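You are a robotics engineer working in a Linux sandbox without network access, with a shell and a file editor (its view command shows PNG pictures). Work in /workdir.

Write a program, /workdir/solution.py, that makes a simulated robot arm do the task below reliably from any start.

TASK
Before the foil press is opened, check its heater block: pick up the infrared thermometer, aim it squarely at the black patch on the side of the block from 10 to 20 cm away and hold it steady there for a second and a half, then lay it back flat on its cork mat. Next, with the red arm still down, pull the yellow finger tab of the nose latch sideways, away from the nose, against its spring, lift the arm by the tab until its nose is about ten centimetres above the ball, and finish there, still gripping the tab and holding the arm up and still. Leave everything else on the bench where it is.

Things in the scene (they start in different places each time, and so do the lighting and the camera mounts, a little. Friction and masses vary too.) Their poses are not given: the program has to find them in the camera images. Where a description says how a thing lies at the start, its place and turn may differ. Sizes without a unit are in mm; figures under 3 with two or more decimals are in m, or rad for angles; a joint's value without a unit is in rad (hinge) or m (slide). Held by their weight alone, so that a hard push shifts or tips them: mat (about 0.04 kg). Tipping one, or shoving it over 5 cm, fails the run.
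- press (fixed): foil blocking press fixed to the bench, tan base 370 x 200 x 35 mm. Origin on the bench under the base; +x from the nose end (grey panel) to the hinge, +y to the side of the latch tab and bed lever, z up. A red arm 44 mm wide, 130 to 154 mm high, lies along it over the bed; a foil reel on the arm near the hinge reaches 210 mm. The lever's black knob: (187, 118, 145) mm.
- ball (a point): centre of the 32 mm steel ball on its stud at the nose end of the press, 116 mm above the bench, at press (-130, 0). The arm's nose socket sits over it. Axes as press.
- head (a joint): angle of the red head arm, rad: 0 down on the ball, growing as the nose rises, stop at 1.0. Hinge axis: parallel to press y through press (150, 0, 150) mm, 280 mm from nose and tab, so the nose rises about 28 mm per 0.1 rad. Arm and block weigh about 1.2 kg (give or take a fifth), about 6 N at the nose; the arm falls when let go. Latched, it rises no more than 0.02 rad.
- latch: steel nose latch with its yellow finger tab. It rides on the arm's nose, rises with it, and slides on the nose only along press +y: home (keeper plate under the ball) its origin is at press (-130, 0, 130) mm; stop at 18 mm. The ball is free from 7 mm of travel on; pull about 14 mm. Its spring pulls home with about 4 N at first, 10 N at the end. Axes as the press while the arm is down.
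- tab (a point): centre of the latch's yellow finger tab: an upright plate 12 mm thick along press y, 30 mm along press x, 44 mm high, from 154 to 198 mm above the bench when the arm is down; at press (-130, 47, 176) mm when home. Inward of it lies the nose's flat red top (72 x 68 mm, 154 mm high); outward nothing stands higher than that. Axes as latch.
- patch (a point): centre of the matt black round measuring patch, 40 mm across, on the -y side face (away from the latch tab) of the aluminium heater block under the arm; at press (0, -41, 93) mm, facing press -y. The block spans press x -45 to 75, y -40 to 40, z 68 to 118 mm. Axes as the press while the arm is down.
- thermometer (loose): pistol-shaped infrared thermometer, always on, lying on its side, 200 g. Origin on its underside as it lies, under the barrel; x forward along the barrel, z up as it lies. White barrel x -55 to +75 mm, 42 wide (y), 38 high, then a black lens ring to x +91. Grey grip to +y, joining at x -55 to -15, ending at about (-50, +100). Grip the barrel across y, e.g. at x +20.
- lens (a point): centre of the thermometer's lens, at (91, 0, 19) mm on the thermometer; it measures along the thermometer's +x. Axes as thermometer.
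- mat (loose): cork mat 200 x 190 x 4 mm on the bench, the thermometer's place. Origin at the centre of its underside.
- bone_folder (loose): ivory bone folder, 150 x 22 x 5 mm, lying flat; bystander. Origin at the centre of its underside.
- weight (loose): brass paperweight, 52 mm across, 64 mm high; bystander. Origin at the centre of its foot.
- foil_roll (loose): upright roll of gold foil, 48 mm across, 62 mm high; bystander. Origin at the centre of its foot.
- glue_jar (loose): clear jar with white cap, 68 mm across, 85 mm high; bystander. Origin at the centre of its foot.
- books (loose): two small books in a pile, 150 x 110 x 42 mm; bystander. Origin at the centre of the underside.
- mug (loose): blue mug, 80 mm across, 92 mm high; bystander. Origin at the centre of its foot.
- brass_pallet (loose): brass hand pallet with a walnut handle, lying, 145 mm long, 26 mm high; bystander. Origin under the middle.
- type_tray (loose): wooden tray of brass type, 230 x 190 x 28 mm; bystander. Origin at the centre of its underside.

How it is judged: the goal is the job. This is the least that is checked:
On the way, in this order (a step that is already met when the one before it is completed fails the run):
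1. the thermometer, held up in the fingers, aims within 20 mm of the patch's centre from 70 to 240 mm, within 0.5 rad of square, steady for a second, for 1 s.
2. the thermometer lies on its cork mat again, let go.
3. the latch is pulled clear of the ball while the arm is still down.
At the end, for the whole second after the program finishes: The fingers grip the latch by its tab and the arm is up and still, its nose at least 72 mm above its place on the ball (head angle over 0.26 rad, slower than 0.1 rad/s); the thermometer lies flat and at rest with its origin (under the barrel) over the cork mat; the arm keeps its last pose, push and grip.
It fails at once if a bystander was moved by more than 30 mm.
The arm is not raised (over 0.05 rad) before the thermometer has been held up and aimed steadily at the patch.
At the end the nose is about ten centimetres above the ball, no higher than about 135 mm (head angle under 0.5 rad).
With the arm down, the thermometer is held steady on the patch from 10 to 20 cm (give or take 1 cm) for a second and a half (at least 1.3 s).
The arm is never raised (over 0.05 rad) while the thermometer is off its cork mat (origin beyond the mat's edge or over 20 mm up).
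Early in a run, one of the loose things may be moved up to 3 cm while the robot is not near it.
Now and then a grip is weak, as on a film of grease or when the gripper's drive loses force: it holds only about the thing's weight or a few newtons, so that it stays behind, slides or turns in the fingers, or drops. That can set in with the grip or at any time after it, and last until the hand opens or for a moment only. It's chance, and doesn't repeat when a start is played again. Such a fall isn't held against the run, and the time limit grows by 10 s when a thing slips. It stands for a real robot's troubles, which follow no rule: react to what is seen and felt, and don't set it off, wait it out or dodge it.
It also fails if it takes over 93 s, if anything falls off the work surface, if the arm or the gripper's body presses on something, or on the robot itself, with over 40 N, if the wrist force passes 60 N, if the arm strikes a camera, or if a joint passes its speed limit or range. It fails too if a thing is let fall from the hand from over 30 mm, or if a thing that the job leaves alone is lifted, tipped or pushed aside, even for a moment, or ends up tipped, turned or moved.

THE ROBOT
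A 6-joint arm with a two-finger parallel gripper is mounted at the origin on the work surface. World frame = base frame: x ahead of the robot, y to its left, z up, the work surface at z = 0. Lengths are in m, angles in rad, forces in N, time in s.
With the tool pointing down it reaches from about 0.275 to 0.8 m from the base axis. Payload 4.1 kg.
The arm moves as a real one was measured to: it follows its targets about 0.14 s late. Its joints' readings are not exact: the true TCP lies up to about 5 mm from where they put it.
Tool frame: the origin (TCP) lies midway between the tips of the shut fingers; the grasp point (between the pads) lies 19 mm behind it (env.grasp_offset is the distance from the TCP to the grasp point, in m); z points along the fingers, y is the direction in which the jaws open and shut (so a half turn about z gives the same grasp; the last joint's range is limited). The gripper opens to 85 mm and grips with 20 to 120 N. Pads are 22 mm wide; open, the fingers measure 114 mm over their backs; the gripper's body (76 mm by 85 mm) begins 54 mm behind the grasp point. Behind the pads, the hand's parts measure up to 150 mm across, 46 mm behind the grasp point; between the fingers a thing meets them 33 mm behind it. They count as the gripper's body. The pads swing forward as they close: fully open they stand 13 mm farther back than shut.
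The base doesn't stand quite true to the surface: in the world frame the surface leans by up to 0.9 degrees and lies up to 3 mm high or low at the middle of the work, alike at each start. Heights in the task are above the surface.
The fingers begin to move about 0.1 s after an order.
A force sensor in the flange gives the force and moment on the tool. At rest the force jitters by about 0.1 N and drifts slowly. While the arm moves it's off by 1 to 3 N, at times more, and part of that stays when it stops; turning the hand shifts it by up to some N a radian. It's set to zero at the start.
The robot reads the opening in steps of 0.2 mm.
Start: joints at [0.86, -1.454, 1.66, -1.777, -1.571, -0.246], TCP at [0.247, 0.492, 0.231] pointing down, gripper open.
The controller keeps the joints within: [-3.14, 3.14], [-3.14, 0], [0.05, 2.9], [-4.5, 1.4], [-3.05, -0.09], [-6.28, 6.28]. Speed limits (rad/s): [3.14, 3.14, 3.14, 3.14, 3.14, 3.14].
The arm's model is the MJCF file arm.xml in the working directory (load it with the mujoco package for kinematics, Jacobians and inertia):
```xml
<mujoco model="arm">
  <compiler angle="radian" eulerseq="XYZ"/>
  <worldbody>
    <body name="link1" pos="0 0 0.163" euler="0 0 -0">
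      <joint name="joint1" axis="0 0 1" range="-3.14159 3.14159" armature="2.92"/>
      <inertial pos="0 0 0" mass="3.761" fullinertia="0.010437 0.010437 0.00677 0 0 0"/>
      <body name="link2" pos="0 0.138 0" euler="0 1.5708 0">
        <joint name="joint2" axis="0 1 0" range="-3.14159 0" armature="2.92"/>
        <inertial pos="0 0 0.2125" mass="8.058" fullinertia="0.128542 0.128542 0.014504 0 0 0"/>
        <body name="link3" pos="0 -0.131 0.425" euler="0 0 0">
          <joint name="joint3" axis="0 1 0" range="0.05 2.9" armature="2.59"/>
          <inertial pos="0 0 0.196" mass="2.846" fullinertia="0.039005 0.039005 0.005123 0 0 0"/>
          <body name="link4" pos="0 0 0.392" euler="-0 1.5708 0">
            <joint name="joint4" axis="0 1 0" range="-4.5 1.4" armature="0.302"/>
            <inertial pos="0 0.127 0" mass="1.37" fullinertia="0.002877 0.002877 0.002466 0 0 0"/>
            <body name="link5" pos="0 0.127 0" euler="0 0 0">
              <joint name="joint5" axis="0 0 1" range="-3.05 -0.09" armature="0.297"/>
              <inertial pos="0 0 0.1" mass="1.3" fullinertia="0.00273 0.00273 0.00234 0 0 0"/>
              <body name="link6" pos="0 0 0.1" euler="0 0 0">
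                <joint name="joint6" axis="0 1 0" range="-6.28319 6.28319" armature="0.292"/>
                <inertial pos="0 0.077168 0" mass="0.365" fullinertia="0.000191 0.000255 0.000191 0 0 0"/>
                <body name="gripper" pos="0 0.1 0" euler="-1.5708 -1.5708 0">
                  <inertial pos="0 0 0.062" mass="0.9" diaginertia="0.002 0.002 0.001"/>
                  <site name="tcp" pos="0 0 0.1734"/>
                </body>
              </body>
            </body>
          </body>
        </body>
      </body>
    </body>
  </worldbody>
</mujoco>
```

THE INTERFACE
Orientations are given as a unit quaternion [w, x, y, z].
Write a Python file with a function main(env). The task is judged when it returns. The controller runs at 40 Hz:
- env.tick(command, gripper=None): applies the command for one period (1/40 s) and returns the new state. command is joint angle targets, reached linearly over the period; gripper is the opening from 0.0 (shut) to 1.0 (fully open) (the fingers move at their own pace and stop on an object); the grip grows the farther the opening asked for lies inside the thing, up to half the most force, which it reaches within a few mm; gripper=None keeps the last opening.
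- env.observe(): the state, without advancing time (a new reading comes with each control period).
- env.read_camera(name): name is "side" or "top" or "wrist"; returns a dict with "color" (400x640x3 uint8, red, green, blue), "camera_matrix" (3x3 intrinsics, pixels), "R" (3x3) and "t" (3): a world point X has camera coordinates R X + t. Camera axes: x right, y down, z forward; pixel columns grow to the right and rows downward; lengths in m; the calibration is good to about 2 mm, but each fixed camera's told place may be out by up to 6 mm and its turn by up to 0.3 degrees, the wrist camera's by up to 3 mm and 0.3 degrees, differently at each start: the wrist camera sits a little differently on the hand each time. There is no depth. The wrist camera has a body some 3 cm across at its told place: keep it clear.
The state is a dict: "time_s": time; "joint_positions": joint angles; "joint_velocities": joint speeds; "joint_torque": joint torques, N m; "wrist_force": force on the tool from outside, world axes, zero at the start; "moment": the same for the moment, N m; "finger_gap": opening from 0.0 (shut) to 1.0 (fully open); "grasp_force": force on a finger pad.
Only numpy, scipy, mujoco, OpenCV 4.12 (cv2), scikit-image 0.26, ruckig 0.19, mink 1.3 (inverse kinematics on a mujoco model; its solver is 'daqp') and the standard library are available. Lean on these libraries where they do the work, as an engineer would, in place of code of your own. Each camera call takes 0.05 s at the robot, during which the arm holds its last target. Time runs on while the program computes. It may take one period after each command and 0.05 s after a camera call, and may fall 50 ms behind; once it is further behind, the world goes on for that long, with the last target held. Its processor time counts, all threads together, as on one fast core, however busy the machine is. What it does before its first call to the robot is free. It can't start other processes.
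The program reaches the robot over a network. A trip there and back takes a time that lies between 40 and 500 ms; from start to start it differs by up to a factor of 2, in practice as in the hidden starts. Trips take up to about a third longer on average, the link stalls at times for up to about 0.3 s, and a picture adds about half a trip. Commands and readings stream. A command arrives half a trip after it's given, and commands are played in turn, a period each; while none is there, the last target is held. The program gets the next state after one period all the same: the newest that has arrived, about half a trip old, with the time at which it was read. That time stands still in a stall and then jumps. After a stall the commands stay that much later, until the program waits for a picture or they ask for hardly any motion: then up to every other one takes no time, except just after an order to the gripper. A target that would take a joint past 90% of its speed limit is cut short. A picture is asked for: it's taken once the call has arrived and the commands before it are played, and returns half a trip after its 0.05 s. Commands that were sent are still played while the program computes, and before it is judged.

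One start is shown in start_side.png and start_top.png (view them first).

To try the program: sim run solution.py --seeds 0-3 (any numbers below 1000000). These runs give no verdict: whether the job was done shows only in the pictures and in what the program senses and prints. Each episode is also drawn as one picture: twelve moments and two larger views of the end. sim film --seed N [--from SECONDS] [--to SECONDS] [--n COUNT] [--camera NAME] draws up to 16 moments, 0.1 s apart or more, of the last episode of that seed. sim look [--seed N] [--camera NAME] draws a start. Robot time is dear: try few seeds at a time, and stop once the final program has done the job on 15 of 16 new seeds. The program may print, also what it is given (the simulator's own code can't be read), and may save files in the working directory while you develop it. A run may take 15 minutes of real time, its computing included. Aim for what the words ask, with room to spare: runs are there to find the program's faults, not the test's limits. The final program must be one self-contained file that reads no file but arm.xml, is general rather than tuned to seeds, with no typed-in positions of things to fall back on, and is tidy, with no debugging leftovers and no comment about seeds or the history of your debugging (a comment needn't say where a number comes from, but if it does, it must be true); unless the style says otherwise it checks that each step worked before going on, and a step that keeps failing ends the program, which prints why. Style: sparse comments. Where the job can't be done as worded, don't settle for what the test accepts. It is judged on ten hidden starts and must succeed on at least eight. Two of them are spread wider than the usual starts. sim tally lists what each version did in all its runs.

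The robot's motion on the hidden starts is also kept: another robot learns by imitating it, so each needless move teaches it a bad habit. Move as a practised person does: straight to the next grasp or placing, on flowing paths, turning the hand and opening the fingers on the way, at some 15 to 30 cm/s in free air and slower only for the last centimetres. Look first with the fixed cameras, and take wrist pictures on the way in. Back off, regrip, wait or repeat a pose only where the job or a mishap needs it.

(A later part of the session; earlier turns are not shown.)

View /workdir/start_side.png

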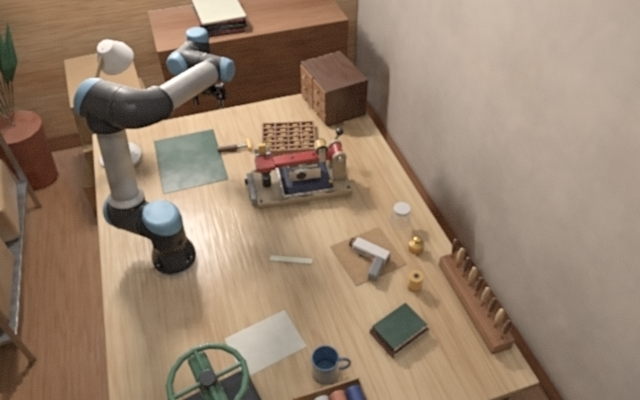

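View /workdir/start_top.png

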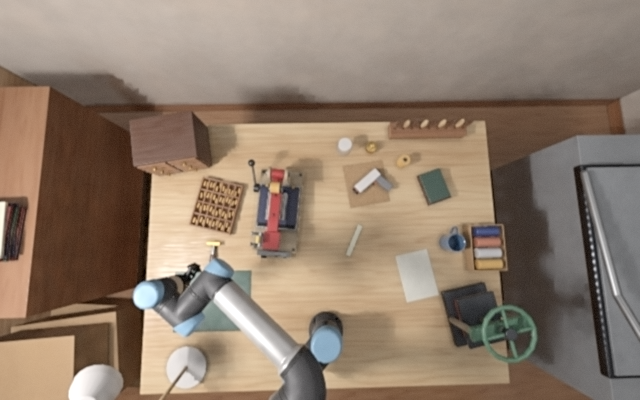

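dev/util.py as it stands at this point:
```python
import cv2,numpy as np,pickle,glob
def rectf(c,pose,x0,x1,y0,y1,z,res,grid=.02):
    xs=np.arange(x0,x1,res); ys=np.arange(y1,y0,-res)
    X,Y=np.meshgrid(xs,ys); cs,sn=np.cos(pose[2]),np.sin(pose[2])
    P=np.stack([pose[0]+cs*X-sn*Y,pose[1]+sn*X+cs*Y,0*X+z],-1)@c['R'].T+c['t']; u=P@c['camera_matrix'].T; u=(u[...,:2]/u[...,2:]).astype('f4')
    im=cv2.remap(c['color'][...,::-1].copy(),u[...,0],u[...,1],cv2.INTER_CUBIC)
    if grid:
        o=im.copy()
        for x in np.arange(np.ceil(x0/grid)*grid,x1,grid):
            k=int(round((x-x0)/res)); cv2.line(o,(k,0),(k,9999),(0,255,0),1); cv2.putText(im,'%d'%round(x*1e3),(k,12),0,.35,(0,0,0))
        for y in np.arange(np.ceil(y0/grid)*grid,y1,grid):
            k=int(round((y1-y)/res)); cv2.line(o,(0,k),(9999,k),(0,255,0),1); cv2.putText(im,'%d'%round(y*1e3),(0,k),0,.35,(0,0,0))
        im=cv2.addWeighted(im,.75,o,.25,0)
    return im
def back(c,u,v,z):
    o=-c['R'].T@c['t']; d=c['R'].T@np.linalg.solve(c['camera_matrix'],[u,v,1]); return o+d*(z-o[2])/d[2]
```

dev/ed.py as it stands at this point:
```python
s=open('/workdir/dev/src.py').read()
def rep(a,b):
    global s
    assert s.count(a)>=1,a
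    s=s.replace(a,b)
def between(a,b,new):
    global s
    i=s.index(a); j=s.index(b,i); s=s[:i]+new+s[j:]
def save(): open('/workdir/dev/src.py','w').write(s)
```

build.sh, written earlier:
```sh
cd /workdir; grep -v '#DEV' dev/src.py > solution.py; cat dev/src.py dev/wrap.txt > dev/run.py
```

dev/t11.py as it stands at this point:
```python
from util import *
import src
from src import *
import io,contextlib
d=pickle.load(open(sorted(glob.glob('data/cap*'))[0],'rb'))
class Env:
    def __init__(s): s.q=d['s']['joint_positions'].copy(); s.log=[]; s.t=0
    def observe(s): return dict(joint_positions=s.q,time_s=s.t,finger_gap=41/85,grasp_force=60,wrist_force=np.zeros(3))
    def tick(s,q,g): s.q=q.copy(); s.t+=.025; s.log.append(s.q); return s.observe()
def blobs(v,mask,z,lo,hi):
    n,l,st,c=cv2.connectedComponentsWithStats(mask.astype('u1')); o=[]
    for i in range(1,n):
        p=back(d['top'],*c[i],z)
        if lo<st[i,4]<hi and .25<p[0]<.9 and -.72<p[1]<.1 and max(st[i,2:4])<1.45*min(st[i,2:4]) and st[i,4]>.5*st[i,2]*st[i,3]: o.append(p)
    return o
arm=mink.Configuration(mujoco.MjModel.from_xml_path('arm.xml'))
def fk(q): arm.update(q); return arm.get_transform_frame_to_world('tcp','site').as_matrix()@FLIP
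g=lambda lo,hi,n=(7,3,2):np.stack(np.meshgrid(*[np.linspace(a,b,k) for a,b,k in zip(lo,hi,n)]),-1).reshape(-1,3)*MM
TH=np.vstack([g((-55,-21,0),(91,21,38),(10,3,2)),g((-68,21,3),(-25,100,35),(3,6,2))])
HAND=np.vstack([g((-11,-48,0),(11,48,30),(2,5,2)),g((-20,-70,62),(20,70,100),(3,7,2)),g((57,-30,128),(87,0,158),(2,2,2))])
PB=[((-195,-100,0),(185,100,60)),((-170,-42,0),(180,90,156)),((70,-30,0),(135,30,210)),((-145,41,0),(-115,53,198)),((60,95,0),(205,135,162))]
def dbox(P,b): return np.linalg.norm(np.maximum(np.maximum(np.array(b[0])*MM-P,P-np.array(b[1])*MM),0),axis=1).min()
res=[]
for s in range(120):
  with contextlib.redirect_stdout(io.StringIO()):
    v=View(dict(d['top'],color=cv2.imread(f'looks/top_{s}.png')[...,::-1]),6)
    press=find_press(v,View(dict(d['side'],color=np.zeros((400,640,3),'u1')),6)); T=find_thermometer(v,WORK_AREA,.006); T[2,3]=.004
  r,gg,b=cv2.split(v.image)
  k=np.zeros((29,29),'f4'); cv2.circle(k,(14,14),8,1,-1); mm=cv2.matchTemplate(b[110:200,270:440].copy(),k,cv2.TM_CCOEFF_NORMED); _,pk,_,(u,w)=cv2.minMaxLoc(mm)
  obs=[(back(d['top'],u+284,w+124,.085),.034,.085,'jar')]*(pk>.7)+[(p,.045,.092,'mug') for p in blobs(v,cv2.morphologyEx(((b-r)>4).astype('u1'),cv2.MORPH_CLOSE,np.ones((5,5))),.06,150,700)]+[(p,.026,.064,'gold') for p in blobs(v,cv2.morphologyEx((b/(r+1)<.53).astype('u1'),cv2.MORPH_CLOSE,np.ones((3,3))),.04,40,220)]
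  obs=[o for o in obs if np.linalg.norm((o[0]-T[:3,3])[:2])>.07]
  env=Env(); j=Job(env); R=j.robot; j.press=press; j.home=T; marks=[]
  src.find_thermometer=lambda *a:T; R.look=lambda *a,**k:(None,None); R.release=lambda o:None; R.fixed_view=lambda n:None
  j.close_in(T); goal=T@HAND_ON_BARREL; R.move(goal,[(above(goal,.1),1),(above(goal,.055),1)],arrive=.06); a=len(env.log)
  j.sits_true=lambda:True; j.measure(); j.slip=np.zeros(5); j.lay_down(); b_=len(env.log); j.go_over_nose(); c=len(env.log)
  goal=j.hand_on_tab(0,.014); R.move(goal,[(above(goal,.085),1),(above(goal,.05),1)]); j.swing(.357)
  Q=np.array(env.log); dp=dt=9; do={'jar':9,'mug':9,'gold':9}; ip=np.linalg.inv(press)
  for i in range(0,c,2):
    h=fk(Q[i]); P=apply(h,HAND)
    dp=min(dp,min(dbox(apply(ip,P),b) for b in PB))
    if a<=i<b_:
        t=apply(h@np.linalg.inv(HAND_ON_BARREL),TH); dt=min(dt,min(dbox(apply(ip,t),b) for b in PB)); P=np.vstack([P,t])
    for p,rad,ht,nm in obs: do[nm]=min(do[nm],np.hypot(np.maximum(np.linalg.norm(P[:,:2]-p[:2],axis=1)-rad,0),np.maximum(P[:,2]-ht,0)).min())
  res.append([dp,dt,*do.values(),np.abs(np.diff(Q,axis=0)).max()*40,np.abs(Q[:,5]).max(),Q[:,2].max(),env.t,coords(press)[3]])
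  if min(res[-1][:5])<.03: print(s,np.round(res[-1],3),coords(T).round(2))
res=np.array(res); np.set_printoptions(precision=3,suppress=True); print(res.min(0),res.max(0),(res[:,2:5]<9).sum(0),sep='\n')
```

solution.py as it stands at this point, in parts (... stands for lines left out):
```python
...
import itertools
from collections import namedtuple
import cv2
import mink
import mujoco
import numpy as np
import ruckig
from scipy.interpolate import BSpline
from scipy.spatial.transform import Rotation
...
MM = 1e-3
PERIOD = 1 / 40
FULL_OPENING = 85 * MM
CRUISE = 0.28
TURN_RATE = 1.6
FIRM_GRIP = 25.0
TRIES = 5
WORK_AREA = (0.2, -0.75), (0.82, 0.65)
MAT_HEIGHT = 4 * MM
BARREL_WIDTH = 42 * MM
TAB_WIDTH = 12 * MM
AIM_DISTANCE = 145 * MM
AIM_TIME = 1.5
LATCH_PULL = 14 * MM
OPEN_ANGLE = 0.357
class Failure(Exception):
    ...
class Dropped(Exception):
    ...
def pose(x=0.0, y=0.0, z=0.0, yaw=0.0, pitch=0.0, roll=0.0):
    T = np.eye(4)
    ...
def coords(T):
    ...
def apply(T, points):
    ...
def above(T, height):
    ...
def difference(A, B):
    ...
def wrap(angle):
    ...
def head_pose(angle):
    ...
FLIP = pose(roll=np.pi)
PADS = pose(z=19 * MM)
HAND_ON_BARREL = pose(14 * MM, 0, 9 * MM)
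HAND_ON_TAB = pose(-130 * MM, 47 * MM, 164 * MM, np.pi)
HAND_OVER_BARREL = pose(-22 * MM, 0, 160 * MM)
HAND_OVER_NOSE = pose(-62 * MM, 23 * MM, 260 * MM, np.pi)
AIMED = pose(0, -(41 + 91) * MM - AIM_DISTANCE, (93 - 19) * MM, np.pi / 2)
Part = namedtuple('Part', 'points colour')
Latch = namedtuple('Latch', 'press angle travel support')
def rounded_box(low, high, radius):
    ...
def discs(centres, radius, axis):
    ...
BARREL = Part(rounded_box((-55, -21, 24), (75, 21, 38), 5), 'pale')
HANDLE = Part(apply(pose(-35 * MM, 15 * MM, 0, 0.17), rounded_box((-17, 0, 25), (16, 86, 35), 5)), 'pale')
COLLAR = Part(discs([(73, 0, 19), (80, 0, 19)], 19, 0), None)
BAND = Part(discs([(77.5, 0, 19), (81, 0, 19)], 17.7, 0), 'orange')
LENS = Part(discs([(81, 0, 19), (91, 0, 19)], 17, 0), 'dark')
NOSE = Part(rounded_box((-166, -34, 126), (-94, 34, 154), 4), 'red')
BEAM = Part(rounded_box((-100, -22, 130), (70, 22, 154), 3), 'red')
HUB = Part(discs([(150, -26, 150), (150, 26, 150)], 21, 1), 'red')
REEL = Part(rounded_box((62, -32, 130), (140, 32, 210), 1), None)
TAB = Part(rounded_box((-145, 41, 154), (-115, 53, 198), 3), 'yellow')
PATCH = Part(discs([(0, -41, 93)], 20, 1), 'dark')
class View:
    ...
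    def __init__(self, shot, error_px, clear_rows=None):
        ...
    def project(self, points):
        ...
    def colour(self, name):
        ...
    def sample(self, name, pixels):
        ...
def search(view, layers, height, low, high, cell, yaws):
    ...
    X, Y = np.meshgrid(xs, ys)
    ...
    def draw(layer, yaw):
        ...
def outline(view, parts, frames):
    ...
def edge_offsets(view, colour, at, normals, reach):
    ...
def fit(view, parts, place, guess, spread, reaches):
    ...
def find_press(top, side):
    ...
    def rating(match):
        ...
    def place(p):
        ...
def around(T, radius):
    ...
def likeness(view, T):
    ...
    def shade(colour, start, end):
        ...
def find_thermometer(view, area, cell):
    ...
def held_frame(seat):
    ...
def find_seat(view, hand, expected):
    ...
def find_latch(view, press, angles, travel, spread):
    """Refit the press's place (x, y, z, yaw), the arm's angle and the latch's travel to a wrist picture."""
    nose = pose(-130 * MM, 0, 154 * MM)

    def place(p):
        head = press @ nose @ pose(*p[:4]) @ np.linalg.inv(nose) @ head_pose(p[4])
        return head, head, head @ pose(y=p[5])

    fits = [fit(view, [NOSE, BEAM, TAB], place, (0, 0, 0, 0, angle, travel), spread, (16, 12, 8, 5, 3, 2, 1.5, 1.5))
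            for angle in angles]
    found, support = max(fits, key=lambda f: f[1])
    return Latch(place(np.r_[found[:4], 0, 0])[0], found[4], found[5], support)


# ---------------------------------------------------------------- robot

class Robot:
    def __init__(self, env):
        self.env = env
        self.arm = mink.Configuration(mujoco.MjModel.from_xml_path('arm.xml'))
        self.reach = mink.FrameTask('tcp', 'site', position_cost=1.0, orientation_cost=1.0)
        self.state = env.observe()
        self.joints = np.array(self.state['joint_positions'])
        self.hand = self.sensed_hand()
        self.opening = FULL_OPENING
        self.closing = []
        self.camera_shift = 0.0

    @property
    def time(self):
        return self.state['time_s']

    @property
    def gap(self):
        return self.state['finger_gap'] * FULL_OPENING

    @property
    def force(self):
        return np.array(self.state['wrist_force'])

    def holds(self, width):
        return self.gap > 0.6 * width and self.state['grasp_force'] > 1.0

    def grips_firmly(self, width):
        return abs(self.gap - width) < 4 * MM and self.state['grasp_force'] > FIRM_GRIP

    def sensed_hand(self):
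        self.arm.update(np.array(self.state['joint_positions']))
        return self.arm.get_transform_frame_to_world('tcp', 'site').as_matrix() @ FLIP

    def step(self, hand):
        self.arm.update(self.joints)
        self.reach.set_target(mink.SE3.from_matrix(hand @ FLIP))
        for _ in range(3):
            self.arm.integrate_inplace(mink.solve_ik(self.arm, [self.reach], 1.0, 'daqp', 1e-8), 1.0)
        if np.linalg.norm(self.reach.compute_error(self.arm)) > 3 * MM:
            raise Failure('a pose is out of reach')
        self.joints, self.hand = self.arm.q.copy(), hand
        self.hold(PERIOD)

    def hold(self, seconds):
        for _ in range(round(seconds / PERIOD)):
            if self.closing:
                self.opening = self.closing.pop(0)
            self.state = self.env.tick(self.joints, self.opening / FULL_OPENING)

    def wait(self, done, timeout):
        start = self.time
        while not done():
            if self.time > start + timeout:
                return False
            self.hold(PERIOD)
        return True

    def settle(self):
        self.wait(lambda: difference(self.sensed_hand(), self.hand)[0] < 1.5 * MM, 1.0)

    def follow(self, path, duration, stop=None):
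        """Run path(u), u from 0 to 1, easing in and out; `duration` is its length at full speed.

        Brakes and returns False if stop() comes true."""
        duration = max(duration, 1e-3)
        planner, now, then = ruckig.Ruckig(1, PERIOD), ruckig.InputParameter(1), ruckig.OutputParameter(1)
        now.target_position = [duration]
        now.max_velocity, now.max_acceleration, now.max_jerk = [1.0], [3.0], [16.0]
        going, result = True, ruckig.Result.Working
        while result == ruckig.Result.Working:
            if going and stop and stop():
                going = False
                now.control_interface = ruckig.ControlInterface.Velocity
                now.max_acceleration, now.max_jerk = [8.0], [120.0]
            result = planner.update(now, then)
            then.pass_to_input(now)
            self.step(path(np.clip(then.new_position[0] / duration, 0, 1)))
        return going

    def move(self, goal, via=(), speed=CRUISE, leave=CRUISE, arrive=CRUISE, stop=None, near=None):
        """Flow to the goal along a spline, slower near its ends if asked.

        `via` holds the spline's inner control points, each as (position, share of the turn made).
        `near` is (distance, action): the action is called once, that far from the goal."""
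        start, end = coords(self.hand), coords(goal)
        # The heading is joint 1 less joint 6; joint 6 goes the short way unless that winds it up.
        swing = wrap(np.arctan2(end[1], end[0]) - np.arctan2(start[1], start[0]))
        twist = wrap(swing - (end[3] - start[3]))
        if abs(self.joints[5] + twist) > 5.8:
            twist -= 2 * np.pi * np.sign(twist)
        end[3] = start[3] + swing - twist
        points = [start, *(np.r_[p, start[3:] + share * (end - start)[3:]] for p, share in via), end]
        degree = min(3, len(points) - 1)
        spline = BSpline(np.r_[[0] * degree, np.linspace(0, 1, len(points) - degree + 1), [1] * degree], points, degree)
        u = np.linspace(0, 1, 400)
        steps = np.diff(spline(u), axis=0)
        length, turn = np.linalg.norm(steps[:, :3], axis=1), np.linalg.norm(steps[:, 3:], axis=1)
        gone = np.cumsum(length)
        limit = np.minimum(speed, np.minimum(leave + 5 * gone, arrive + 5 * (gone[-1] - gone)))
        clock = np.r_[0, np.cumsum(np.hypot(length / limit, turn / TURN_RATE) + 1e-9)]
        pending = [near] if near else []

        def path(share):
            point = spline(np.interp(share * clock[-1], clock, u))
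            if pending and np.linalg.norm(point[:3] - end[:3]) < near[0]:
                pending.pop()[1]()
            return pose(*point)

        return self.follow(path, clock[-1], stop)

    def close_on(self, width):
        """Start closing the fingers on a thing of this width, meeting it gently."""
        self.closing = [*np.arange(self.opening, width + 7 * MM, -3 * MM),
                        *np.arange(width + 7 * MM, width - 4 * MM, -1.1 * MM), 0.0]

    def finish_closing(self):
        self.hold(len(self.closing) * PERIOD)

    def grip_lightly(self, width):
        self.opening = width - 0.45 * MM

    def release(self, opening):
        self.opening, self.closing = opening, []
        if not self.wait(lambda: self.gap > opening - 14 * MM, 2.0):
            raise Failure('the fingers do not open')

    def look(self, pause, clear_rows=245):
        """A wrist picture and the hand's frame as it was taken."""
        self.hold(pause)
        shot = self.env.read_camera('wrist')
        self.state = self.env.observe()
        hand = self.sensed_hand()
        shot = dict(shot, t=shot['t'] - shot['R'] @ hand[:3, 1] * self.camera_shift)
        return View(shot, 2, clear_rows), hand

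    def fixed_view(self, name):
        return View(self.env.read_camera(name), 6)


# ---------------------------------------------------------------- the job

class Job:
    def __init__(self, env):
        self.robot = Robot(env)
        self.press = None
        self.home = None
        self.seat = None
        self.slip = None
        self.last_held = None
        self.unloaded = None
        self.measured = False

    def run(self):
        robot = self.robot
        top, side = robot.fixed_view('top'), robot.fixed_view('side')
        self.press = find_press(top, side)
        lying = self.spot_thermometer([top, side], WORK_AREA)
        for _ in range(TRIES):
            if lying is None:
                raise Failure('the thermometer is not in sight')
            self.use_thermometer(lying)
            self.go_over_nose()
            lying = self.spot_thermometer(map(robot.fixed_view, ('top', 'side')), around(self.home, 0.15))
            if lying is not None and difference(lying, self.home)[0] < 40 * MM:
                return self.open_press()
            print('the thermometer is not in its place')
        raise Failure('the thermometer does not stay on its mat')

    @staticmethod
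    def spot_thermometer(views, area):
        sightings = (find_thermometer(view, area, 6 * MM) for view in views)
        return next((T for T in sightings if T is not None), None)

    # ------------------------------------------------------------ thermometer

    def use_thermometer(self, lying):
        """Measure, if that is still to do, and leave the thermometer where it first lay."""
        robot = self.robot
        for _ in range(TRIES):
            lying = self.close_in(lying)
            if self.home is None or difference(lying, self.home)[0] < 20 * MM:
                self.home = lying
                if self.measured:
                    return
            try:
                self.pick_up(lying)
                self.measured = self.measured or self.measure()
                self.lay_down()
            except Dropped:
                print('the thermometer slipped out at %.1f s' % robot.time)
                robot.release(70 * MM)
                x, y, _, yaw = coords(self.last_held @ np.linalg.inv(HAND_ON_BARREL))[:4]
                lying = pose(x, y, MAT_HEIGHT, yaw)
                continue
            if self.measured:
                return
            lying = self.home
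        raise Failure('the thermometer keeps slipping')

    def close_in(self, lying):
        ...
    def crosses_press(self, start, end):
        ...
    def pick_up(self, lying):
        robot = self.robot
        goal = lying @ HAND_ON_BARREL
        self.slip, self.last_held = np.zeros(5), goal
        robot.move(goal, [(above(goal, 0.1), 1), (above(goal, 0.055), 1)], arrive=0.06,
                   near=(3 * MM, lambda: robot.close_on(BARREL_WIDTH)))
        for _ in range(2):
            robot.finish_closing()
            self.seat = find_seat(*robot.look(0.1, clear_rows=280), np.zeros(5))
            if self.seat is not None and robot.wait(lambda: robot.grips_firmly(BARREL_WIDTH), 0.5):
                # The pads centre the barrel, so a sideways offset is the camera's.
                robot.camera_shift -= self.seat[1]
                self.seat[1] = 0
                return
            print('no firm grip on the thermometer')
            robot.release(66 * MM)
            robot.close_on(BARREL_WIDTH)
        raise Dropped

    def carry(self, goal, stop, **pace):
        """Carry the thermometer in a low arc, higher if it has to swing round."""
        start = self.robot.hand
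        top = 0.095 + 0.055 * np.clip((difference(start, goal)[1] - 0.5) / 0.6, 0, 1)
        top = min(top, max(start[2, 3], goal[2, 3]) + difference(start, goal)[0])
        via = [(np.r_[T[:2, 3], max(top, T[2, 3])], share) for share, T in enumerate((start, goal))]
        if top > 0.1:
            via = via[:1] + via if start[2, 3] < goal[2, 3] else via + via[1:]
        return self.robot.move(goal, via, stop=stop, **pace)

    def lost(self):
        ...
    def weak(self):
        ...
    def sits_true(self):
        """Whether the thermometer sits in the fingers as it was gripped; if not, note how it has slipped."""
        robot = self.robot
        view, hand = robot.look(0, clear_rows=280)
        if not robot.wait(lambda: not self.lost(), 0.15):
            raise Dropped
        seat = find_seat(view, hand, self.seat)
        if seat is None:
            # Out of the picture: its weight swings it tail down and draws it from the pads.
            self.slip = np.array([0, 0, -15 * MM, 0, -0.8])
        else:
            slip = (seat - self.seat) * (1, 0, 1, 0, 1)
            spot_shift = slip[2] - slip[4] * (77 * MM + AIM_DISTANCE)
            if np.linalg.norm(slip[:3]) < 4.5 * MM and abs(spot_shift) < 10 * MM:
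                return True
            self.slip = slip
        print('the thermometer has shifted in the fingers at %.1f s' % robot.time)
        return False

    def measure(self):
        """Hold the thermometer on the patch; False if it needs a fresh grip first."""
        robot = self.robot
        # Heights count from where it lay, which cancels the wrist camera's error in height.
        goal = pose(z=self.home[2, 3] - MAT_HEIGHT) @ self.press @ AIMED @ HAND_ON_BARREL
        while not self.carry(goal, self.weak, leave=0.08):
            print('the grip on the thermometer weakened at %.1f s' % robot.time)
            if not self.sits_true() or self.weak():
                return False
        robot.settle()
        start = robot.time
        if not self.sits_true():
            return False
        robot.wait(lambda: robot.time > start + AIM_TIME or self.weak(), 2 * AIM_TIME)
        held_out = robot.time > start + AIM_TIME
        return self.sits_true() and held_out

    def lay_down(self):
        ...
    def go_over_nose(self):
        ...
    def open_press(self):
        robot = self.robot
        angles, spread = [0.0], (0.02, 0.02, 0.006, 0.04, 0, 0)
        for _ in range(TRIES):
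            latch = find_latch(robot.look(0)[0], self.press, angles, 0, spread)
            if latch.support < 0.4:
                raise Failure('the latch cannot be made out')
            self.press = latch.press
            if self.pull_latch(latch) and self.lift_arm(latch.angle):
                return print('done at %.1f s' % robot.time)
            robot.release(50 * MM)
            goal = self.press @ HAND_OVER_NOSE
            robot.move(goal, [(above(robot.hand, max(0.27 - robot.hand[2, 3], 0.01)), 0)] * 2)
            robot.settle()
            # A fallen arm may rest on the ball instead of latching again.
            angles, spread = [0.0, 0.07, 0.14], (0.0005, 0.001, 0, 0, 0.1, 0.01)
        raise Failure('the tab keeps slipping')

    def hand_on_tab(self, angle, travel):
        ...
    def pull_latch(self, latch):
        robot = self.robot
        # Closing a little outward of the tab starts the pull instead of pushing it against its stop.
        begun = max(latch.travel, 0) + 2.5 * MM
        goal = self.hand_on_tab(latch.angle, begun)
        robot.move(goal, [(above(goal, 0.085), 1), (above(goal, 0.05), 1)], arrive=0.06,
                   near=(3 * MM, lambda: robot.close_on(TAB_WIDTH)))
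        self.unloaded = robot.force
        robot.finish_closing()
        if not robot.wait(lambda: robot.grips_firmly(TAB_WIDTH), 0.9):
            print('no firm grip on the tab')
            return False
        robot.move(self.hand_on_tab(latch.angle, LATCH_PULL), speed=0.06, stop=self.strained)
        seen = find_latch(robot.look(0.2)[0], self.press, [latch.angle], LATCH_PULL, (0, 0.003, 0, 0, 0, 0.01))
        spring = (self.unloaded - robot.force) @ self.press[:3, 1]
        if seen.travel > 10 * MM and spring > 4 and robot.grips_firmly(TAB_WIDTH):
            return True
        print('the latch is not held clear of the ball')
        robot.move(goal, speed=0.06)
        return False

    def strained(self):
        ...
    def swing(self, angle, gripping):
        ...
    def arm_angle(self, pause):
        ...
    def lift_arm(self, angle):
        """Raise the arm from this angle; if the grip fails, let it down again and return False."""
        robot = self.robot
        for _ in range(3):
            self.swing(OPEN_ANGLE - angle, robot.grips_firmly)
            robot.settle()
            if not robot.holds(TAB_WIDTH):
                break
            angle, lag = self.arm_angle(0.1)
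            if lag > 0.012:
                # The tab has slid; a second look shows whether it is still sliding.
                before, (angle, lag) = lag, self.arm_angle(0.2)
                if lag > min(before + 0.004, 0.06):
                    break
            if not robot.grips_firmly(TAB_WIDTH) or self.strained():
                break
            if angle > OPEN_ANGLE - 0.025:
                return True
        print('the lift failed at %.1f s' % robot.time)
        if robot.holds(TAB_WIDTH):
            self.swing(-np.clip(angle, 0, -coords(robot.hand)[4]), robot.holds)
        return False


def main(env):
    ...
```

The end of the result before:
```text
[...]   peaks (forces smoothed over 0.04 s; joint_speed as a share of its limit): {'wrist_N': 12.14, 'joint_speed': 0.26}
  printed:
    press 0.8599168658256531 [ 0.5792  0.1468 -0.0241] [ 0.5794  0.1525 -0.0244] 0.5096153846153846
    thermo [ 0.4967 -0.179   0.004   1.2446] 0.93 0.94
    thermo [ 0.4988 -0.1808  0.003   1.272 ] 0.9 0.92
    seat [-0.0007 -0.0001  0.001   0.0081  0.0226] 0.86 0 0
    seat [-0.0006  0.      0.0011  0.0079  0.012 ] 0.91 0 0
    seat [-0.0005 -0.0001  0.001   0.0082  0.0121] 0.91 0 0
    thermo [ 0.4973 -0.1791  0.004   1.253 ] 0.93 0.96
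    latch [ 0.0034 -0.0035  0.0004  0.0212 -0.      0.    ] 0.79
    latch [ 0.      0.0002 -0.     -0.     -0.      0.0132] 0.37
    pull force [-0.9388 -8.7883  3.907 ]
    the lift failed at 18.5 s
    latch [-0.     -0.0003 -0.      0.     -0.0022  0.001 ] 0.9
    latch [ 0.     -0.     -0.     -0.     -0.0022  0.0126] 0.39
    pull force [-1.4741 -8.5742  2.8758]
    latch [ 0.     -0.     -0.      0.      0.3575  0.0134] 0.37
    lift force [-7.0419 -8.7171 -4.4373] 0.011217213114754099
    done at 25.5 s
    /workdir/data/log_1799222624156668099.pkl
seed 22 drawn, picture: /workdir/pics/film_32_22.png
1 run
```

```bash
cd /workdir; cat > dev/t15.py <<'E'
from util import *
import mujoco
f=[f for f in sorted(glob.glob('data/log*')) if '12330389' in f][0]; L=pickle.load(open(f,'rb'))
m=mujoco.MjModel.from_xml_path('arm.xml'); d=mujoco.MjData(m); J=np.zeros((3,6))
T=[];V=[];Z=[];G=[]
for q,g,s in L['ticks']:
    d.qpos[:]=s['joint_positions']; mujoco.mj_forward(m,d); mujoco.mj_jacSite(m,d,J,None,0); T.append(s['time_s']); V.append(np.linalg.norm(J@s['joint_velocities'])); Z.append(d.site_xpos[0,2]); G.append(s['finger_gap']*.085)
im=np.full((420,1700,3),255,'u1')
for t in range(24): cv2.line(im,(t*70+10,0),(t*70+10,400),(225,)*3); cv2.putText(im,str(t),(t*70+5,415),0,.4,(0,0,0))
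for y in(0,.1,.2,.3): cv2.line(im,(0,int(400-y*1000)),(1700,int(400-y*1000)),(200,)*3)
for Y,c in((V,(0,0,255)),(Z,(255,0,0)),(G,(0,150,0))): cv2.polylines(im,[np.c_[np.array(T)*70+10,400-np.array(Y)*1000].astype('i4')],False,c,2)
cv2.imwrite('dev/a.png',im)
E
python dev/t15.py; sed -n '1,/^# -* robot/p' solution.py; awk 'length>120' solution.py
```

View /workdir/dev/a.png

```text
"""Check the foil press's heater block with the thermometer, then unlatch and raise its arm."""
import itertools
from collections import namedtuple

import cv2
import mink
import mujoco
import numpy as np
import ruckig
from scipy.interpolate import BSpline
from scipy.spatial.transform import Rotation

cv2.setNumThreads(1)

MM = 1e-3
PERIOD = 1 / 40
FULL_OPENING = 85 * MM
CRUISE = 0.28
TURN_RATE = 1.6
FIRM_GRIP = 25.0
TRIES = 5

WORK_AREA = (0.2, -0.75), (0.82, 0.65)
MAT_HEIGHT = 4 * MM
BARREL_WIDTH = 42 * MM
TAB_WIDTH = 12 * MM
AIM_DISTANCE = 145 * MM
AIM_TIME = 1.5
LATCH_PULL = 14 * MM
OPEN_ANGLE = 0.357


class Failure(Exception):
    """A step that cannot be completed."""


class Dropped(Exception):
    """The thermometer is no longer between the fingers."""


# ---------------------------------------------------------------- poses

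def pose(x=0.0, y=0.0, z=0.0, yaw=0.0, pitch=0.0, roll=0.0):
    T = np.eye(4)
    T[:3, :3] = Rotation.from_euler('ZYX', [yaw, pitch, roll]).as_matrix()
    T[:3, 3] = x, y, z
    return T


def coords(T):
    return np.r_[T[:3, 3], Rotation.from_matrix(T[:3, :3]).as_euler('ZYX')]


def apply(T, points):
    return np.asarray(points) @ T[:3, :3].T + T[:3, 3]


def above(T, height):
    return T[:3, 3] + (0, 0, height)


def difference(A, B):
    """Distance and angle between two frames."""
    return np.linalg.norm(A[:3, 3] - B[:3, 3]), Rotation.from_matrix(A[:3, :3].T @ B[:3, :3]).magnitude()


def wrap(angle):
    return (angle + np.pi) % (2 * np.pi) - np.pi


def head_pose(angle):
    """The red arm's frame in the press frame; the two coincide while it is down."""
    return pose(150 * MM, 0, 150 * MM, pitch=angle) @ pose(-150 * MM, 0, -150 * MM)


# The hand's frame is the tool's turned over, so that z is up when the fingers point down.
FLIP = pose(roll=np.pi)
PADS = pose(z=19 * MM)
HAND_ON_BARREL = pose(14 * MM, 0, 9 * MM)
HAND_ON_TAB = pose(-130 * MM, 47 * MM, 164 * MM, np.pi)
HAND_OVER_BARREL = pose(-22 * MM, 0, 160 * MM)
HAND_OVER_NOSE = pose(-62 * MM, 23 * MM, 260 * MM, np.pi)
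AIMED = pose(0, -(41 + 91) * MM - AIM_DISTANCE, (93 - 19) * MM, np.pi / 2)


# ---------------------------------------------------------------- shapes

Part = namedtuple('Part', 'points colour')
Latch = namedtuple('Latch', 'press angle travel support')


def rounded_box(low, high, radius):
    low, high = np.add(low, radius), np.subtract(high, radius)
    bulge = np.array([d for d in itertools.product((0, 1), repeat=3) if any(d)], float)
    bulge *= radius / np.linalg.norm(bulge, axis=1, keepdims=True)
    return MM * np.vstack([np.where(np.array(side) > 0, high, low) + bulge * side
                           for side in itertools.product((-1, 1), repeat=3)])


def discs(centres, radius, axis):
    a = np.linspace(0, 2 * np.pi, 24, endpoint=False)
    rim = radius * np.insert(np.c_[np.cos(a), np.sin(a)], axis, 0, axis=1)
    return MM * np.vstack([centre + rim for centre in centres])


# The thermometer's glossy flanks mirror the mat, so only its upper faces are modelled.
BARREL = Part(rounded_box((-55, -21, 24), (75, 21, 38), 5), 'pale')
HANDLE = Part(apply(pose(-35 * MM, 15 * MM, 0, 0.17), rounded_box((-17, 0, 25), (16, 86, 35), 5)), 'pale')
COLLAR = Part(discs([(73, 0, 19), (80, 0, 19)], 19, 0), None)
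BAND = Part(discs([(77.5, 0, 19), (81, 0, 19)], 17.7, 0), 'orange')
LENS = Part(discs([(81, 0, 19), (91, 0, 19)], 17, 0), 'dark')
NOSE = Part(rounded_box((-166, -34, 126), (-94, 34, 154), 4), 'red')
BEAM = Part(rounded_box((-100, -22, 130), (70, 22, 154), 3), 'red')
HUB = Part(discs([(150, -26, 150), (150, 26, 150)], 21, 1), 'red')
REEL = Part(rounded_box((62, -32, 130), (140, 32, 210), 1), None)
TAB = Part(rounded_box((-145, 41, 154), (-115, 53, 198), 3), 'yellow')
PATCH = Part(discs([(0, -41, 93)], 20, 1), 'dark')


# ---------------------------------------------------------------- vision

class View:
    """A calibrated picture; rows from `clear_rows` on may show the hand and are not trusted."""

    def __init__(self, shot, error_px, clear_rows=None):
        self.image = shot['color'].astype(np.float32)
        self.K, self.R, self.t = shot['camera_matrix'], shot['R'], shot['t']
        self.error_px = error_px
        self.rows = clear_rows or self.image.shape[0]
        self.centre = -self.R.T @ self.t
        self.maps = {}

    def project(self, points):
        p = (points @ self.R.T + self.t) @ self.K.T
        return p[..., :2] / np.maximum(p[..., 2:], 1e-3)

    def colour(self, name):
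        """How strongly each pixel shows the named colour, little affected by shading."""
        if name not in self.maps:
            r, g, b = cv2.split(self.image)
            light = (r + g + b) / 3 + 25
            self.maps[name] = {
                'red': lambda: np.clip(np.minimum(r - g, r + b - 2 * g) / light, 0, 0.7),
                'yellow': lambda: np.clip((2 * g - r - b) / light, 0, 0.4),
                'orange': lambda: (r - b) / 300,
                'pale': lambda: np.clip((b - 0.62 * r) / (light + 50), 0, 0.4),
                'bright': lambda: np.log(b + 25) / 4,
                'dark': lambda: -np.log(light) / 2,
            }[name]()
        return self.maps[name]

    def sample(self, name, pixels):
        pixels = pixels.astype(np.float32)
        return cv2.remap(self.colour(name), pixels[..., 0], pixels[..., 1], cv2.INTER_LINEAR,
                         borderMode=cv2.BORDER_REPLICATE)


def search(view, layers, height, low, high, cell, yaws):
    """For each yaw, the best (score, x, y, yaw) of a flat template on a level plane between low and high.

    `layers` maps a colour to the template's (part, value) pairs."""
    parts = [part for layer in layers.values() for part, _ in layer]
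    margin = 16 * MM
    half = int((max(np.hypot(*p.points[:, :2].T).max() for p in parts) + margin) / cell) + 1
    xs, ys = (np.arange(a - half * cell, b + half * cell, cell) for a, b in zip(low, high))
    X, Y = np.meshgrid(xs, ys)
    pixels = view.project(np.dstack([X, Y, np.full_like(X, height)]))
    planes = {name: view.sample(name, pixels) for name in layers}
    ring = cv2.getStructuringElement(cv2.MORPH_ELLIPSE, (2 * round(margin / cell) + 1,) * 2)

    def draw(layer, yaw):
        canvas = np.zeros((2 * half + 1,) * 2, np.uint8)
        for part, value in layer:
            corners = (apply(pose(yaw=yaw), part.points)[:, :2] / cell + half) * 16
            cv2.fillConvexPoly(canvas, cv2.convexHull(corners.astype(np.int32)), int(255 * value), shift=4)
        return canvas

    matches = []
    for yaw in yaws:
        mask = cv2.dilate(draw([(p, 1) for p in parts], yaw), ring).astype(np.float32) / 255
        score = 0
        for name, layer in layers.items():
            template = cv2.GaussianBlur(draw(layer, yaw).astype(np.float32), (0, 0), 0.8)
            template = (template - np.average(template, weights=mask)) * mask
            plane = planes[name]
            match, mean, square = (cv2.matchTemplate(a, b / scale, cv2.TM_CCORR) for a, b, scale in (
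                (plane, template, np.linalg.norm(template) * np.sqrt(mask.sum())),
                (plane, mask, mask.sum()), (plane * plane, mask, mask.sum())))
            score = score + match / np.sqrt(np.maximum(square - mean * mean, 0) + 0.03 ** 2) / len(layers)
        _, peak, _, (i, j) = cv2.minMaxLoc(score)
        matches.append((peak, xs[i + half], ys[j + half], yaw))
    return matches


def outline(view, parts, frames):
    """For each part: points of its visible outline (in its own frame) and their image normals.

    Later parts hide earlier ones, parts of one colour merge, and one without a colour only hides."""
    pixels = [view.project(apply(T, part.points)).astype(np.float32) for part, T in zip(parts, frames)]
    hulls = [cv2.convexHull(p, returnPoints=False).ravel() for p in pixels]
    for k, (part, hull) in enumerate(zip(parts, hulls)):
        if part.colour is None:
            continue
        ring = np.r_[hull, hull[0]]
        steps = np.diff(pixels[k][ring], axis=0)
        lengths = np.linalg.norm(steps, axis=1) + 1e-6
        along = np.r_[0, np.cumsum(lengths)]
        count = int(np.clip(along[-1] / 1.5, 8, 120))
        stations = (np.arange(count) + 0.5) / count * along[-1]
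        points = np.column_stack([np.interp(stations, along, part.points[ring, a]) for a in range(3)])
        edge = np.searchsorted(along, stations) - 1
        normals = np.c_[steps[edge, 1], -steps[edge, 0]] / lengths[edge, None]
        at = view.project(apply(frames[k], points))
        keep = (at > 3).all(1) & (at < (view.image.shape[1] - 4, view.rows - 4)).all(1)
        for j, other in enumerate(parts):
            if j > k or (j < k and other.colour == part.colour):
                polygon = pixels[j][hulls[j]]
                keep &= np.array([cv2.pointPolygonTest(polygon, tuple(p), True) < -1.5 for p in at])
        if keep.any():
            yield k, points[keep], normals[keep], at[keep]


def edge_offsets(view, colour, at, normals, reach):
    """Where the colour ends along each normal, in pixels, and how sharply (0 to 1)."""
    steps = np.arange(-np.ceil(reach) - 1.5, np.ceil(reach) + 1.6, 0.5)
    line = at[:, None] + steps[None, :, None] * normals[:, None]
    across = normals[:, None, ::-1] * (1, -1)
    profile = sum(view.sample(colour, line + shift * across) for shift in (-1, 0, 1)) / 3
    fall = profile[:, :-4] + profile[:, 1:-3] - profile[:, 3:-1] - profile[:, 4:]
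    steps = steps[2:-2]
    peak = 1 + np.argmax((fall * np.exp(-0.5 * (steps / (1.5 * reach)) ** 2))[:, 1:-1], axis=1)
    before, top, after = (fall[np.arange(len(at)), peak + d] for d in (-1, 0, 1))
    nudge = np.clip(0.5 * (before - after) / np.minimum(before - 2 * top + after, -1e-6), -1, 1)
    return steps[peak] + 0.5 * nudge, np.clip((top - 0.02) / 0.1, 0, 1)


def fit(view, parts, place, guess, spread, reaches):
    """Fit the parts' outlines to the picture; place(x) gives each part's frame.

    `spread` is the uncertainty of the guess (0: known), `reaches` how far edges are sought (mm) in each round.
    Returns x and the share of the outline that lies on an edge."""
    guess, spread = np.array(guess, float), np.maximum(spread, 1e-7)
    x, support = guess.copy(), 0.0
    for reach in reaches:
        frames = place(x)
        nudged = [place(x + 1e-5 * e) for e in np.eye(len(x))]
        A, b, hits = [np.diag(1 / spread)], [(guess - x) / spread], []
        for k, points, normals, at in outline(view, parts, frames):
            distance = np.linalg.norm(apply(frames[k], points).mean(0) - view.centre)
            reach_px = max(reach * MM * view.K[0, 0] / distance, 2.0)
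            offset, sharpness = edge_offsets(view, parts[k].colour, at, normals, reach_px)
            J = np.column_stack([((view.project(apply(f[k], points)) - at) * normals).sum(1) / 1e-5
                                 for f in nudged])
            weight = np.sqrt(sharpness / (1 + (3 * offset / reach_px) ** 2) ** 1.5) / view.error_px
            A.append(J * weight[:, None])
            b.append(offset * weight)
            hits.append((sharpness > 0.3) & (np.abs(offset) < 0.5 * reach_px))
        if sum(map(len, hits)) < 20:
            return x, 0.0
        x = x + np.linalg.lstsq(np.vstack(A), np.concatenate(b), rcond=None)[0]
        support = np.concatenate(hits).mean()
    return x, support


def find_press(top, side):
    """The press's frame: found in the top picture, then averaged with the side picture's fit."""
    layers = {'red': [(NOSE, 1), (BEAM, 1), (HUB, 0.8)]}
    matches = search(top, layers, 154 * MM, *WORK_AREA, 8 * MM, np.radians(np.arange(-180, 180, 8)))

    def rating(match):
        # End for end, the arm is red next to the nose but hidden by the reel next to the hinge.
        score, x, y, yaw = match
        spots = apply(pose(x, y, 0, yaw), MM * np.array([[(-90, 0, 154), (100, 0, 205)]]))
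        by_nose, by_hinge = top.sample('red', top.project(spots))[0]
        return score + 0.3 * (by_nose - by_hinge)

    score, *guess = max(matches, key=rating)
    if score < 0.55:
        raise Failure('the press is not in sight')

    def place(p):
        return [pose(p[0], p[1], 0, p[2])] * 4

    first, _ = fit(top, [NOSE, BEAM, REEL], place, guess, (0.03, 0.03, 0.2), (18, 14, 10, 10, 10))
    second, support = fit(side, [NOSE, BEAM, REEL, PATCH], place, first, (0.02, 0.02, 0.01), (20, 16, 12, 10, 10))
    return place((first + second) / 2 if support > 0.3 else first)[0]


def around(T, radius):
    return T[:2, 3] - radius, T[:2, 3] + radius


def likeness(view, T):
    """From 0 to 1: a pale barrel, a pale but darker grip and a dark lens ring are seen where T puts them."""
    def shade(colour, start, end):
        return view.sample(colour, view.project(apply(T, MM * np.linspace(start, end, 9)))[None])

    barrel, grip, ring = ((-35, 0, 38), (55, 0, 38)), ((-39, 38, 35), (-47, 85, 35)), ((78, 0, 36), (94, 0, 36))
    white = np.median(shade('bright', *barrel))
    cues = [np.median(shade('pale', *grip)) / 0.18, (white - np.median(shade('bright', *grip))) / 0.04,
            (white - shade('bright', *ring).min()) / 0.2]
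    return np.clip(np.median(shade('pale', *barrel)) / 0.15, 0, 1) * np.clip(cues, 0, 1) @ (0.5, 0.15, 0.35)


def find_thermometer(view, area, cell):
    """The frame of the lying thermometer, or None."""
    layers = {'pale': [(HANDLE, 0.9), (BARREL, 1)], 'bright': [(HANDLE, 0.3), (BARREL, 1)]}
    matches = search(view, layers, 38 * MM, *area, cell, np.radians(np.arange(-180, 180, 12)))
    score, x, y, yaw = max(((match + likeness(view, pose(x, y, MAT_HEIGHT, yaw))) / 2, x, y, yaw)
                           for match, x, y, yaw in matches)
    found, support = fit(view, [BARREL, HANDLE], lambda p: [pose(*p)] * 2, (x, y, MAT_HEIGHT, yaw),
                         (0.03, 0.03, 0.004, 0.3), (14, 10, 7, 4, 3, 2, 2))
    return pose(*found) if score > 0.72 and support > 0.4 else None


def held_frame(seat):
    """The thermometer in the hand's frame; `seat` is its (x, y, z, yaw, pitch) about the pads, off the planned grip."""
    return PADS @ pose(*seat) @ np.linalg.inv(HAND_ON_BARREL @ PADS)


def find_seat(view, hand, expected):
    """How the thermometer sits between the pads, or None if it is not seen there."""
    best, best_support = None, 0.55
    for pitch, drop in itertools.product((0, -0.25, -0.5, -0.75, 0.25), (0, -15 * MM)):
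        seat, support = fit(view, [BARREL, COLLAR, BAND, LENS], lambda p: [hand @ held_frame(p)] * 4,
                            expected + (0, 0, drop, 0, pitch), (0.02, 0.005, 0.02, 0.02, 0.3), (12, 8, 5, 3, 2, 1, 1))
        if support > best_support and abs(seat[4]) < 1.2:
            best, best_support = seat, support
        if best_support > 0.7:
            break
    return best


def find_latch(view, press, angles, travel, spread):
    """Refit the press's place (x, y, z, yaw), the arm's angle and the latch's travel to a wrist picture."""
    nose = pose(-130 * MM, 0, 154 * MM)

    def place(p):
        head = press @ nose @ pose(*p[:4]) @ np.linalg.inv(nose) @ head_pose(p[4])
        return head, head, head @ pose(y=p[5])

    fits = [fit(view, [NOSE, BEAM, TAB], place, (0, 0, 0, 0, angle, travel), spread, (16, 12, 8, 5, 3, 2, 1.5, 1.5))
            for angle in angles]
    found, support = max(fits, key=lambda f: f[1])
    return Latch(place(np.r_[found[:4], 0, 0])[0], found[4], found[5], support)


# ---------------------------------------------------------------- robot
```

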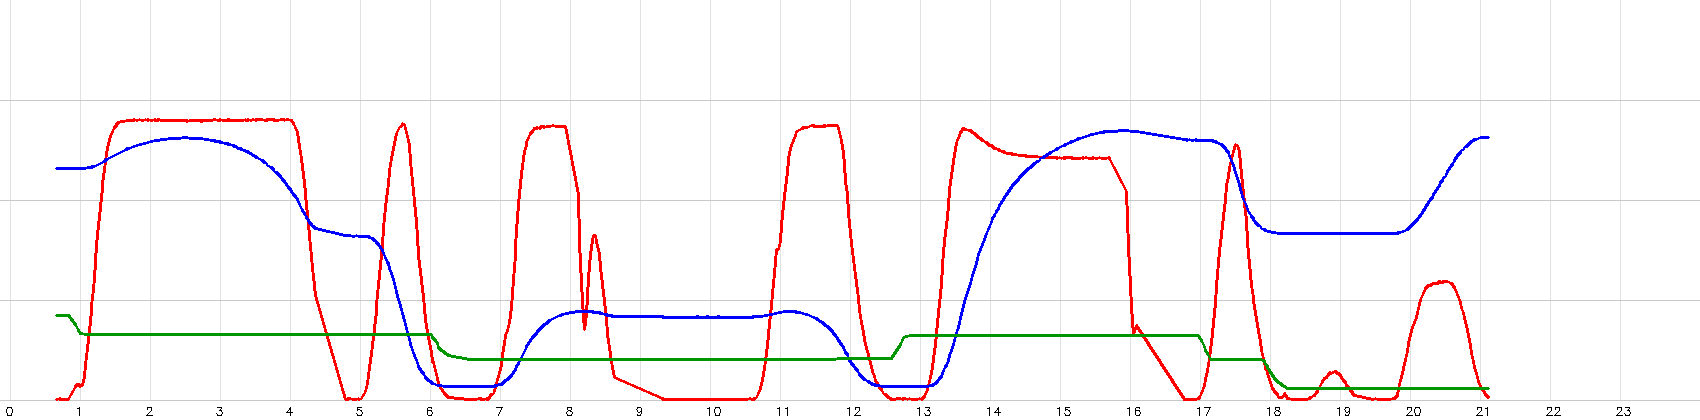

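```bash
cd /workdir; PYTHONPATH=dev python - <<'E'
from ed import *
between("        for _ in range(TRIES):\n            if lying is None:","    @staticmethod",'''        if lying is None:
            raise Failure('the thermometer is not in sight')
        self.use_thermometer(lying)
        self.go_over_nose()
        lying = self.spot_thermometer(map(robot.fixed_view, ('top', 'side')), around(self.home, 0.15))
        if lying is None or difference(lying, self.home)[0] > 40 * MM:
            print('the thermometer is not seen in its place')
            self.use_thermometer(self.home if lying is None else lying, confirm=True)
            self.go_over_nose()
        self.open_press()

''')
rep('''    def use_thermometer(self, lying):
        """Measure, if that is still to do, and leave the thermometer where it first lay."""''','''    def use_thermometer(self, lying, confirm=False):
        """Measure, if that is still to do, and leave the thermometer where it first lay.

        With `confirm`, end only on a wrist picture of it lying there."""''')
rep("            if self.measured:\n                return\n            lying = self.home","            if self.measured and not confirm:\n                return\n            lying = self.home")
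between("            self.seat = find_seat(*robot.look(0.1","                # The pads centre",'''            picture = robot.look(0.1, clear_rows=280)
            if self.weak() and robot.wait(lambda: not self.weak(), 0.5):
                picture = robot.look(0, clear_rows=280)
            self.seat = find_seat(*picture, np.zeros(5))
            if self.seat is not None and not self.weak():
''')
rep("        via = [(np.r_[T[:2, 3], max(top","        if self.crosses_press(start[:3, 3], goal[:3, 3]):\n            top = 0.32\n        via = [(np.r_[T[:2, 3], max(top")
rep("higher if it has to swing round.","higher if it has to swing round or pass the press.")
rep("slip[4] * (77 * MM + AIM_DISTANCE)","slip[4] * PADS_TO_PATCH")
rep("AIMED = pose(","PADS_TO_PATCH = 91 * MM - HAND_ON_BARREL[0, 3] + AIM_DISTANCE\nAIMED = pose(")
rep("""                return print('done at %.1f s' % robot.time)
""","""                return
""")
rep("""            if angle > OPEN_ANGLE - 0.025:
""","""            if angle > OPEN_ANGLE - 0.025:
                print('holding the arm up at %.3f rad' % angle)
""")
rep("""        if seen.travel > 10 * MM and spring > 4 and robot.grips_firmly(TAB_WIDTH):
""","""        if seen.travel > 10 * MM and spring > 4 and robot.grips_firmly(TAB_WIDTH):
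            print('latch pulled %.0f mm against %.0f N' % (seen.travel / MM, spring))
""")
rep("        return self.sits_true() and held_out\n","""        if not (self.sits_true() and held_out):
            return False
        print('thermometer held on the patch for %.1f s' % (robot.time - start))
        return True
""")
rep("""        if latch.support < 0.4:""","""        if latch.support < 0.35:""")
rep("MM = 1e-3\n","MM = 1e-3\n")
rep("CRUISE = 0.28\nTURN_RATE = 1.6\nFIRM_GRIP = 25.0\n","CRUISE = 0.28  # m/s\nTURN_RATE = 1.6  # rad/s\nFIRM_GRIP = 25.0  # N\n")
rep("# The thermometer's glossy","# Sizes in mm. The thermometer's glossy")
save()
E
sh dev/build.sh; sed -i 's/j.sits_true=lambda:True;/j.sits_true=lambda:True; import builtins; src.print=lambda *a:None;/; s/j.swing(.357)/j.unloaded=np.zeros(3); j.swing(.357,lambda w:True)/' dev/t11.py; OMP_NUM_THREADS=1 python dev/t11.py; awk 'length>120' solution.py; grep -c DEV solution.py; sim run solution.py --seeds 200-207
```

```text
75 [ 0.075  0.087  0.156  0.109  0.     1.131  4.681  2.074 20.05  -0.281] [ 0.49 -0.47  0.    2.46  0.    0.  ]
[ 0.044  0.05   0.038  0.055  0.     0.732  2.538  1.818 13.5   -0.352]
[ 0.075  0.087  9.     9.     9.     1.675  4.681  2.341 23.675  3.13 ]
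[115  97  88]
0
seed 200: ran (22.39 s, 0.23 s of it while the program computed)
  peaks (forces smoothed over 0.04 s; joint_speed as a share of its limit): {'wrist_N': 11.42, 'joint_speed': 0.25}
  printed:
    thermometer held on the patch for 1.8 s
    latch pulled 11 mm against 9 N
    holding the arm up at 0.355 rad
seed 201: ran (21.13 s, 0.27 s of it while the program computed)
  peaks (forces smoothed over 0.04 s; joint_speed as a share of its limit): {'wrist_N': 16.89, 'joint_speed': 0.3}
  printed:
    thermometer held on the patch for 1.7 s
    latch pulled 14 mm against 8 N
    holding the arm up at 0.362 rad
seed 202: ran (21.12 s, 0.27 s of it while the program computed)
  peaks (forces smoothed over 0.04 s; joint_speed as a share of its limit): {'wrist_N': 10.65, 'joint_speed': 0.25}
  printed:
    thermometer held on the patch for 1.7 s
    latch pulled 13 mm against 9 N
    holding the arm up at 0.355 rad
seed 203: ran (24.49 s, 0.28 s of it while the program computed)
  peaks (forces smoothed over 0.04 s; joint_speed as a share of its limit): {'wrist_N': 14.9, 'joint_speed': 0.48}
  printed:
    thermometer held on the patch for 1.9 s
    latch pulled 12 mm against 9 N
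    holding the arm up at 0.358 rad
seed 204: ran (38.18 s, 0.57 s of it while the program computed)
  peaks (forces smoothed over 0.04 s; joint_speed as a share of its limit): {'wrist_N': 35.36, 'joint_speed': 0.4}
  printed:
    the grip on the thermometer weakened at 8.4 s
    the thermometer has shifted in the fingers at 8.7 s
    the grip on the thermometer weakened at 14.7 s
    thermometer held on the patch for 1.8 s
    latch pulled 13 mm against 8 N
    holding the arm up at 0.356 rad
seed 205: ran (22.67 s, 0.27 s of it while the program computed)
  peaks (forces smoothed over 0.04 s; joint_speed as a share of its limit): {'wrist_N': 11.92, 'joint_speed': 0.31}
  printed:
    thermometer held on the patch for 1.8 s
    latch pulled 13 mm against 9 N
    holding the arm up at 0.361 rad
seed 206: ran (21.99 s, 0.23 s of it while the program computed)
  peaks (forces smoothed over 0.04 s; joint_speed as a share of its limit): {'wrist_N': 15.63, 'joint_speed': 0.42}
  printed:
    thermometer held on the patch for 1.7 s
    latch pulled 13 mm against 8 N
    holding the arm up at 0.359 rad
seed 207: ran (23.61 s, 0.28 s of it while the program computed)
  peaks (forces smoothed over 0.04 s; joint_speed as a share of its limit): {'wrist_N': 15.62, 'joint_speed': 0.36}
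  printed:
    thermometer held on the patch for 1.8 s
    latch pulled 14 mm against 9 N
    holding the arm up at 0.363 rad
seed 200 drawn, picture: /workdir/pics/film_40_200.png
seed 201 drawn, picture: /workdir/pics/film_40_201.png
seed 202 drawn, picture: /workdir/pics/film_40_202.png
seed 203 drawn, picture: /workdir/pics/film_40_203.png
seed 204 drawn, picture: /workdir/pics/film_40_204.png
seed 205 drawn, picture: /workdir/pics/film_40_205.png
seed 206 drawn, picture: /workdir/pics/film_40_206.png
seed 207 drawn, picture: /workdir/pics/film_40_207.png
8 run
```

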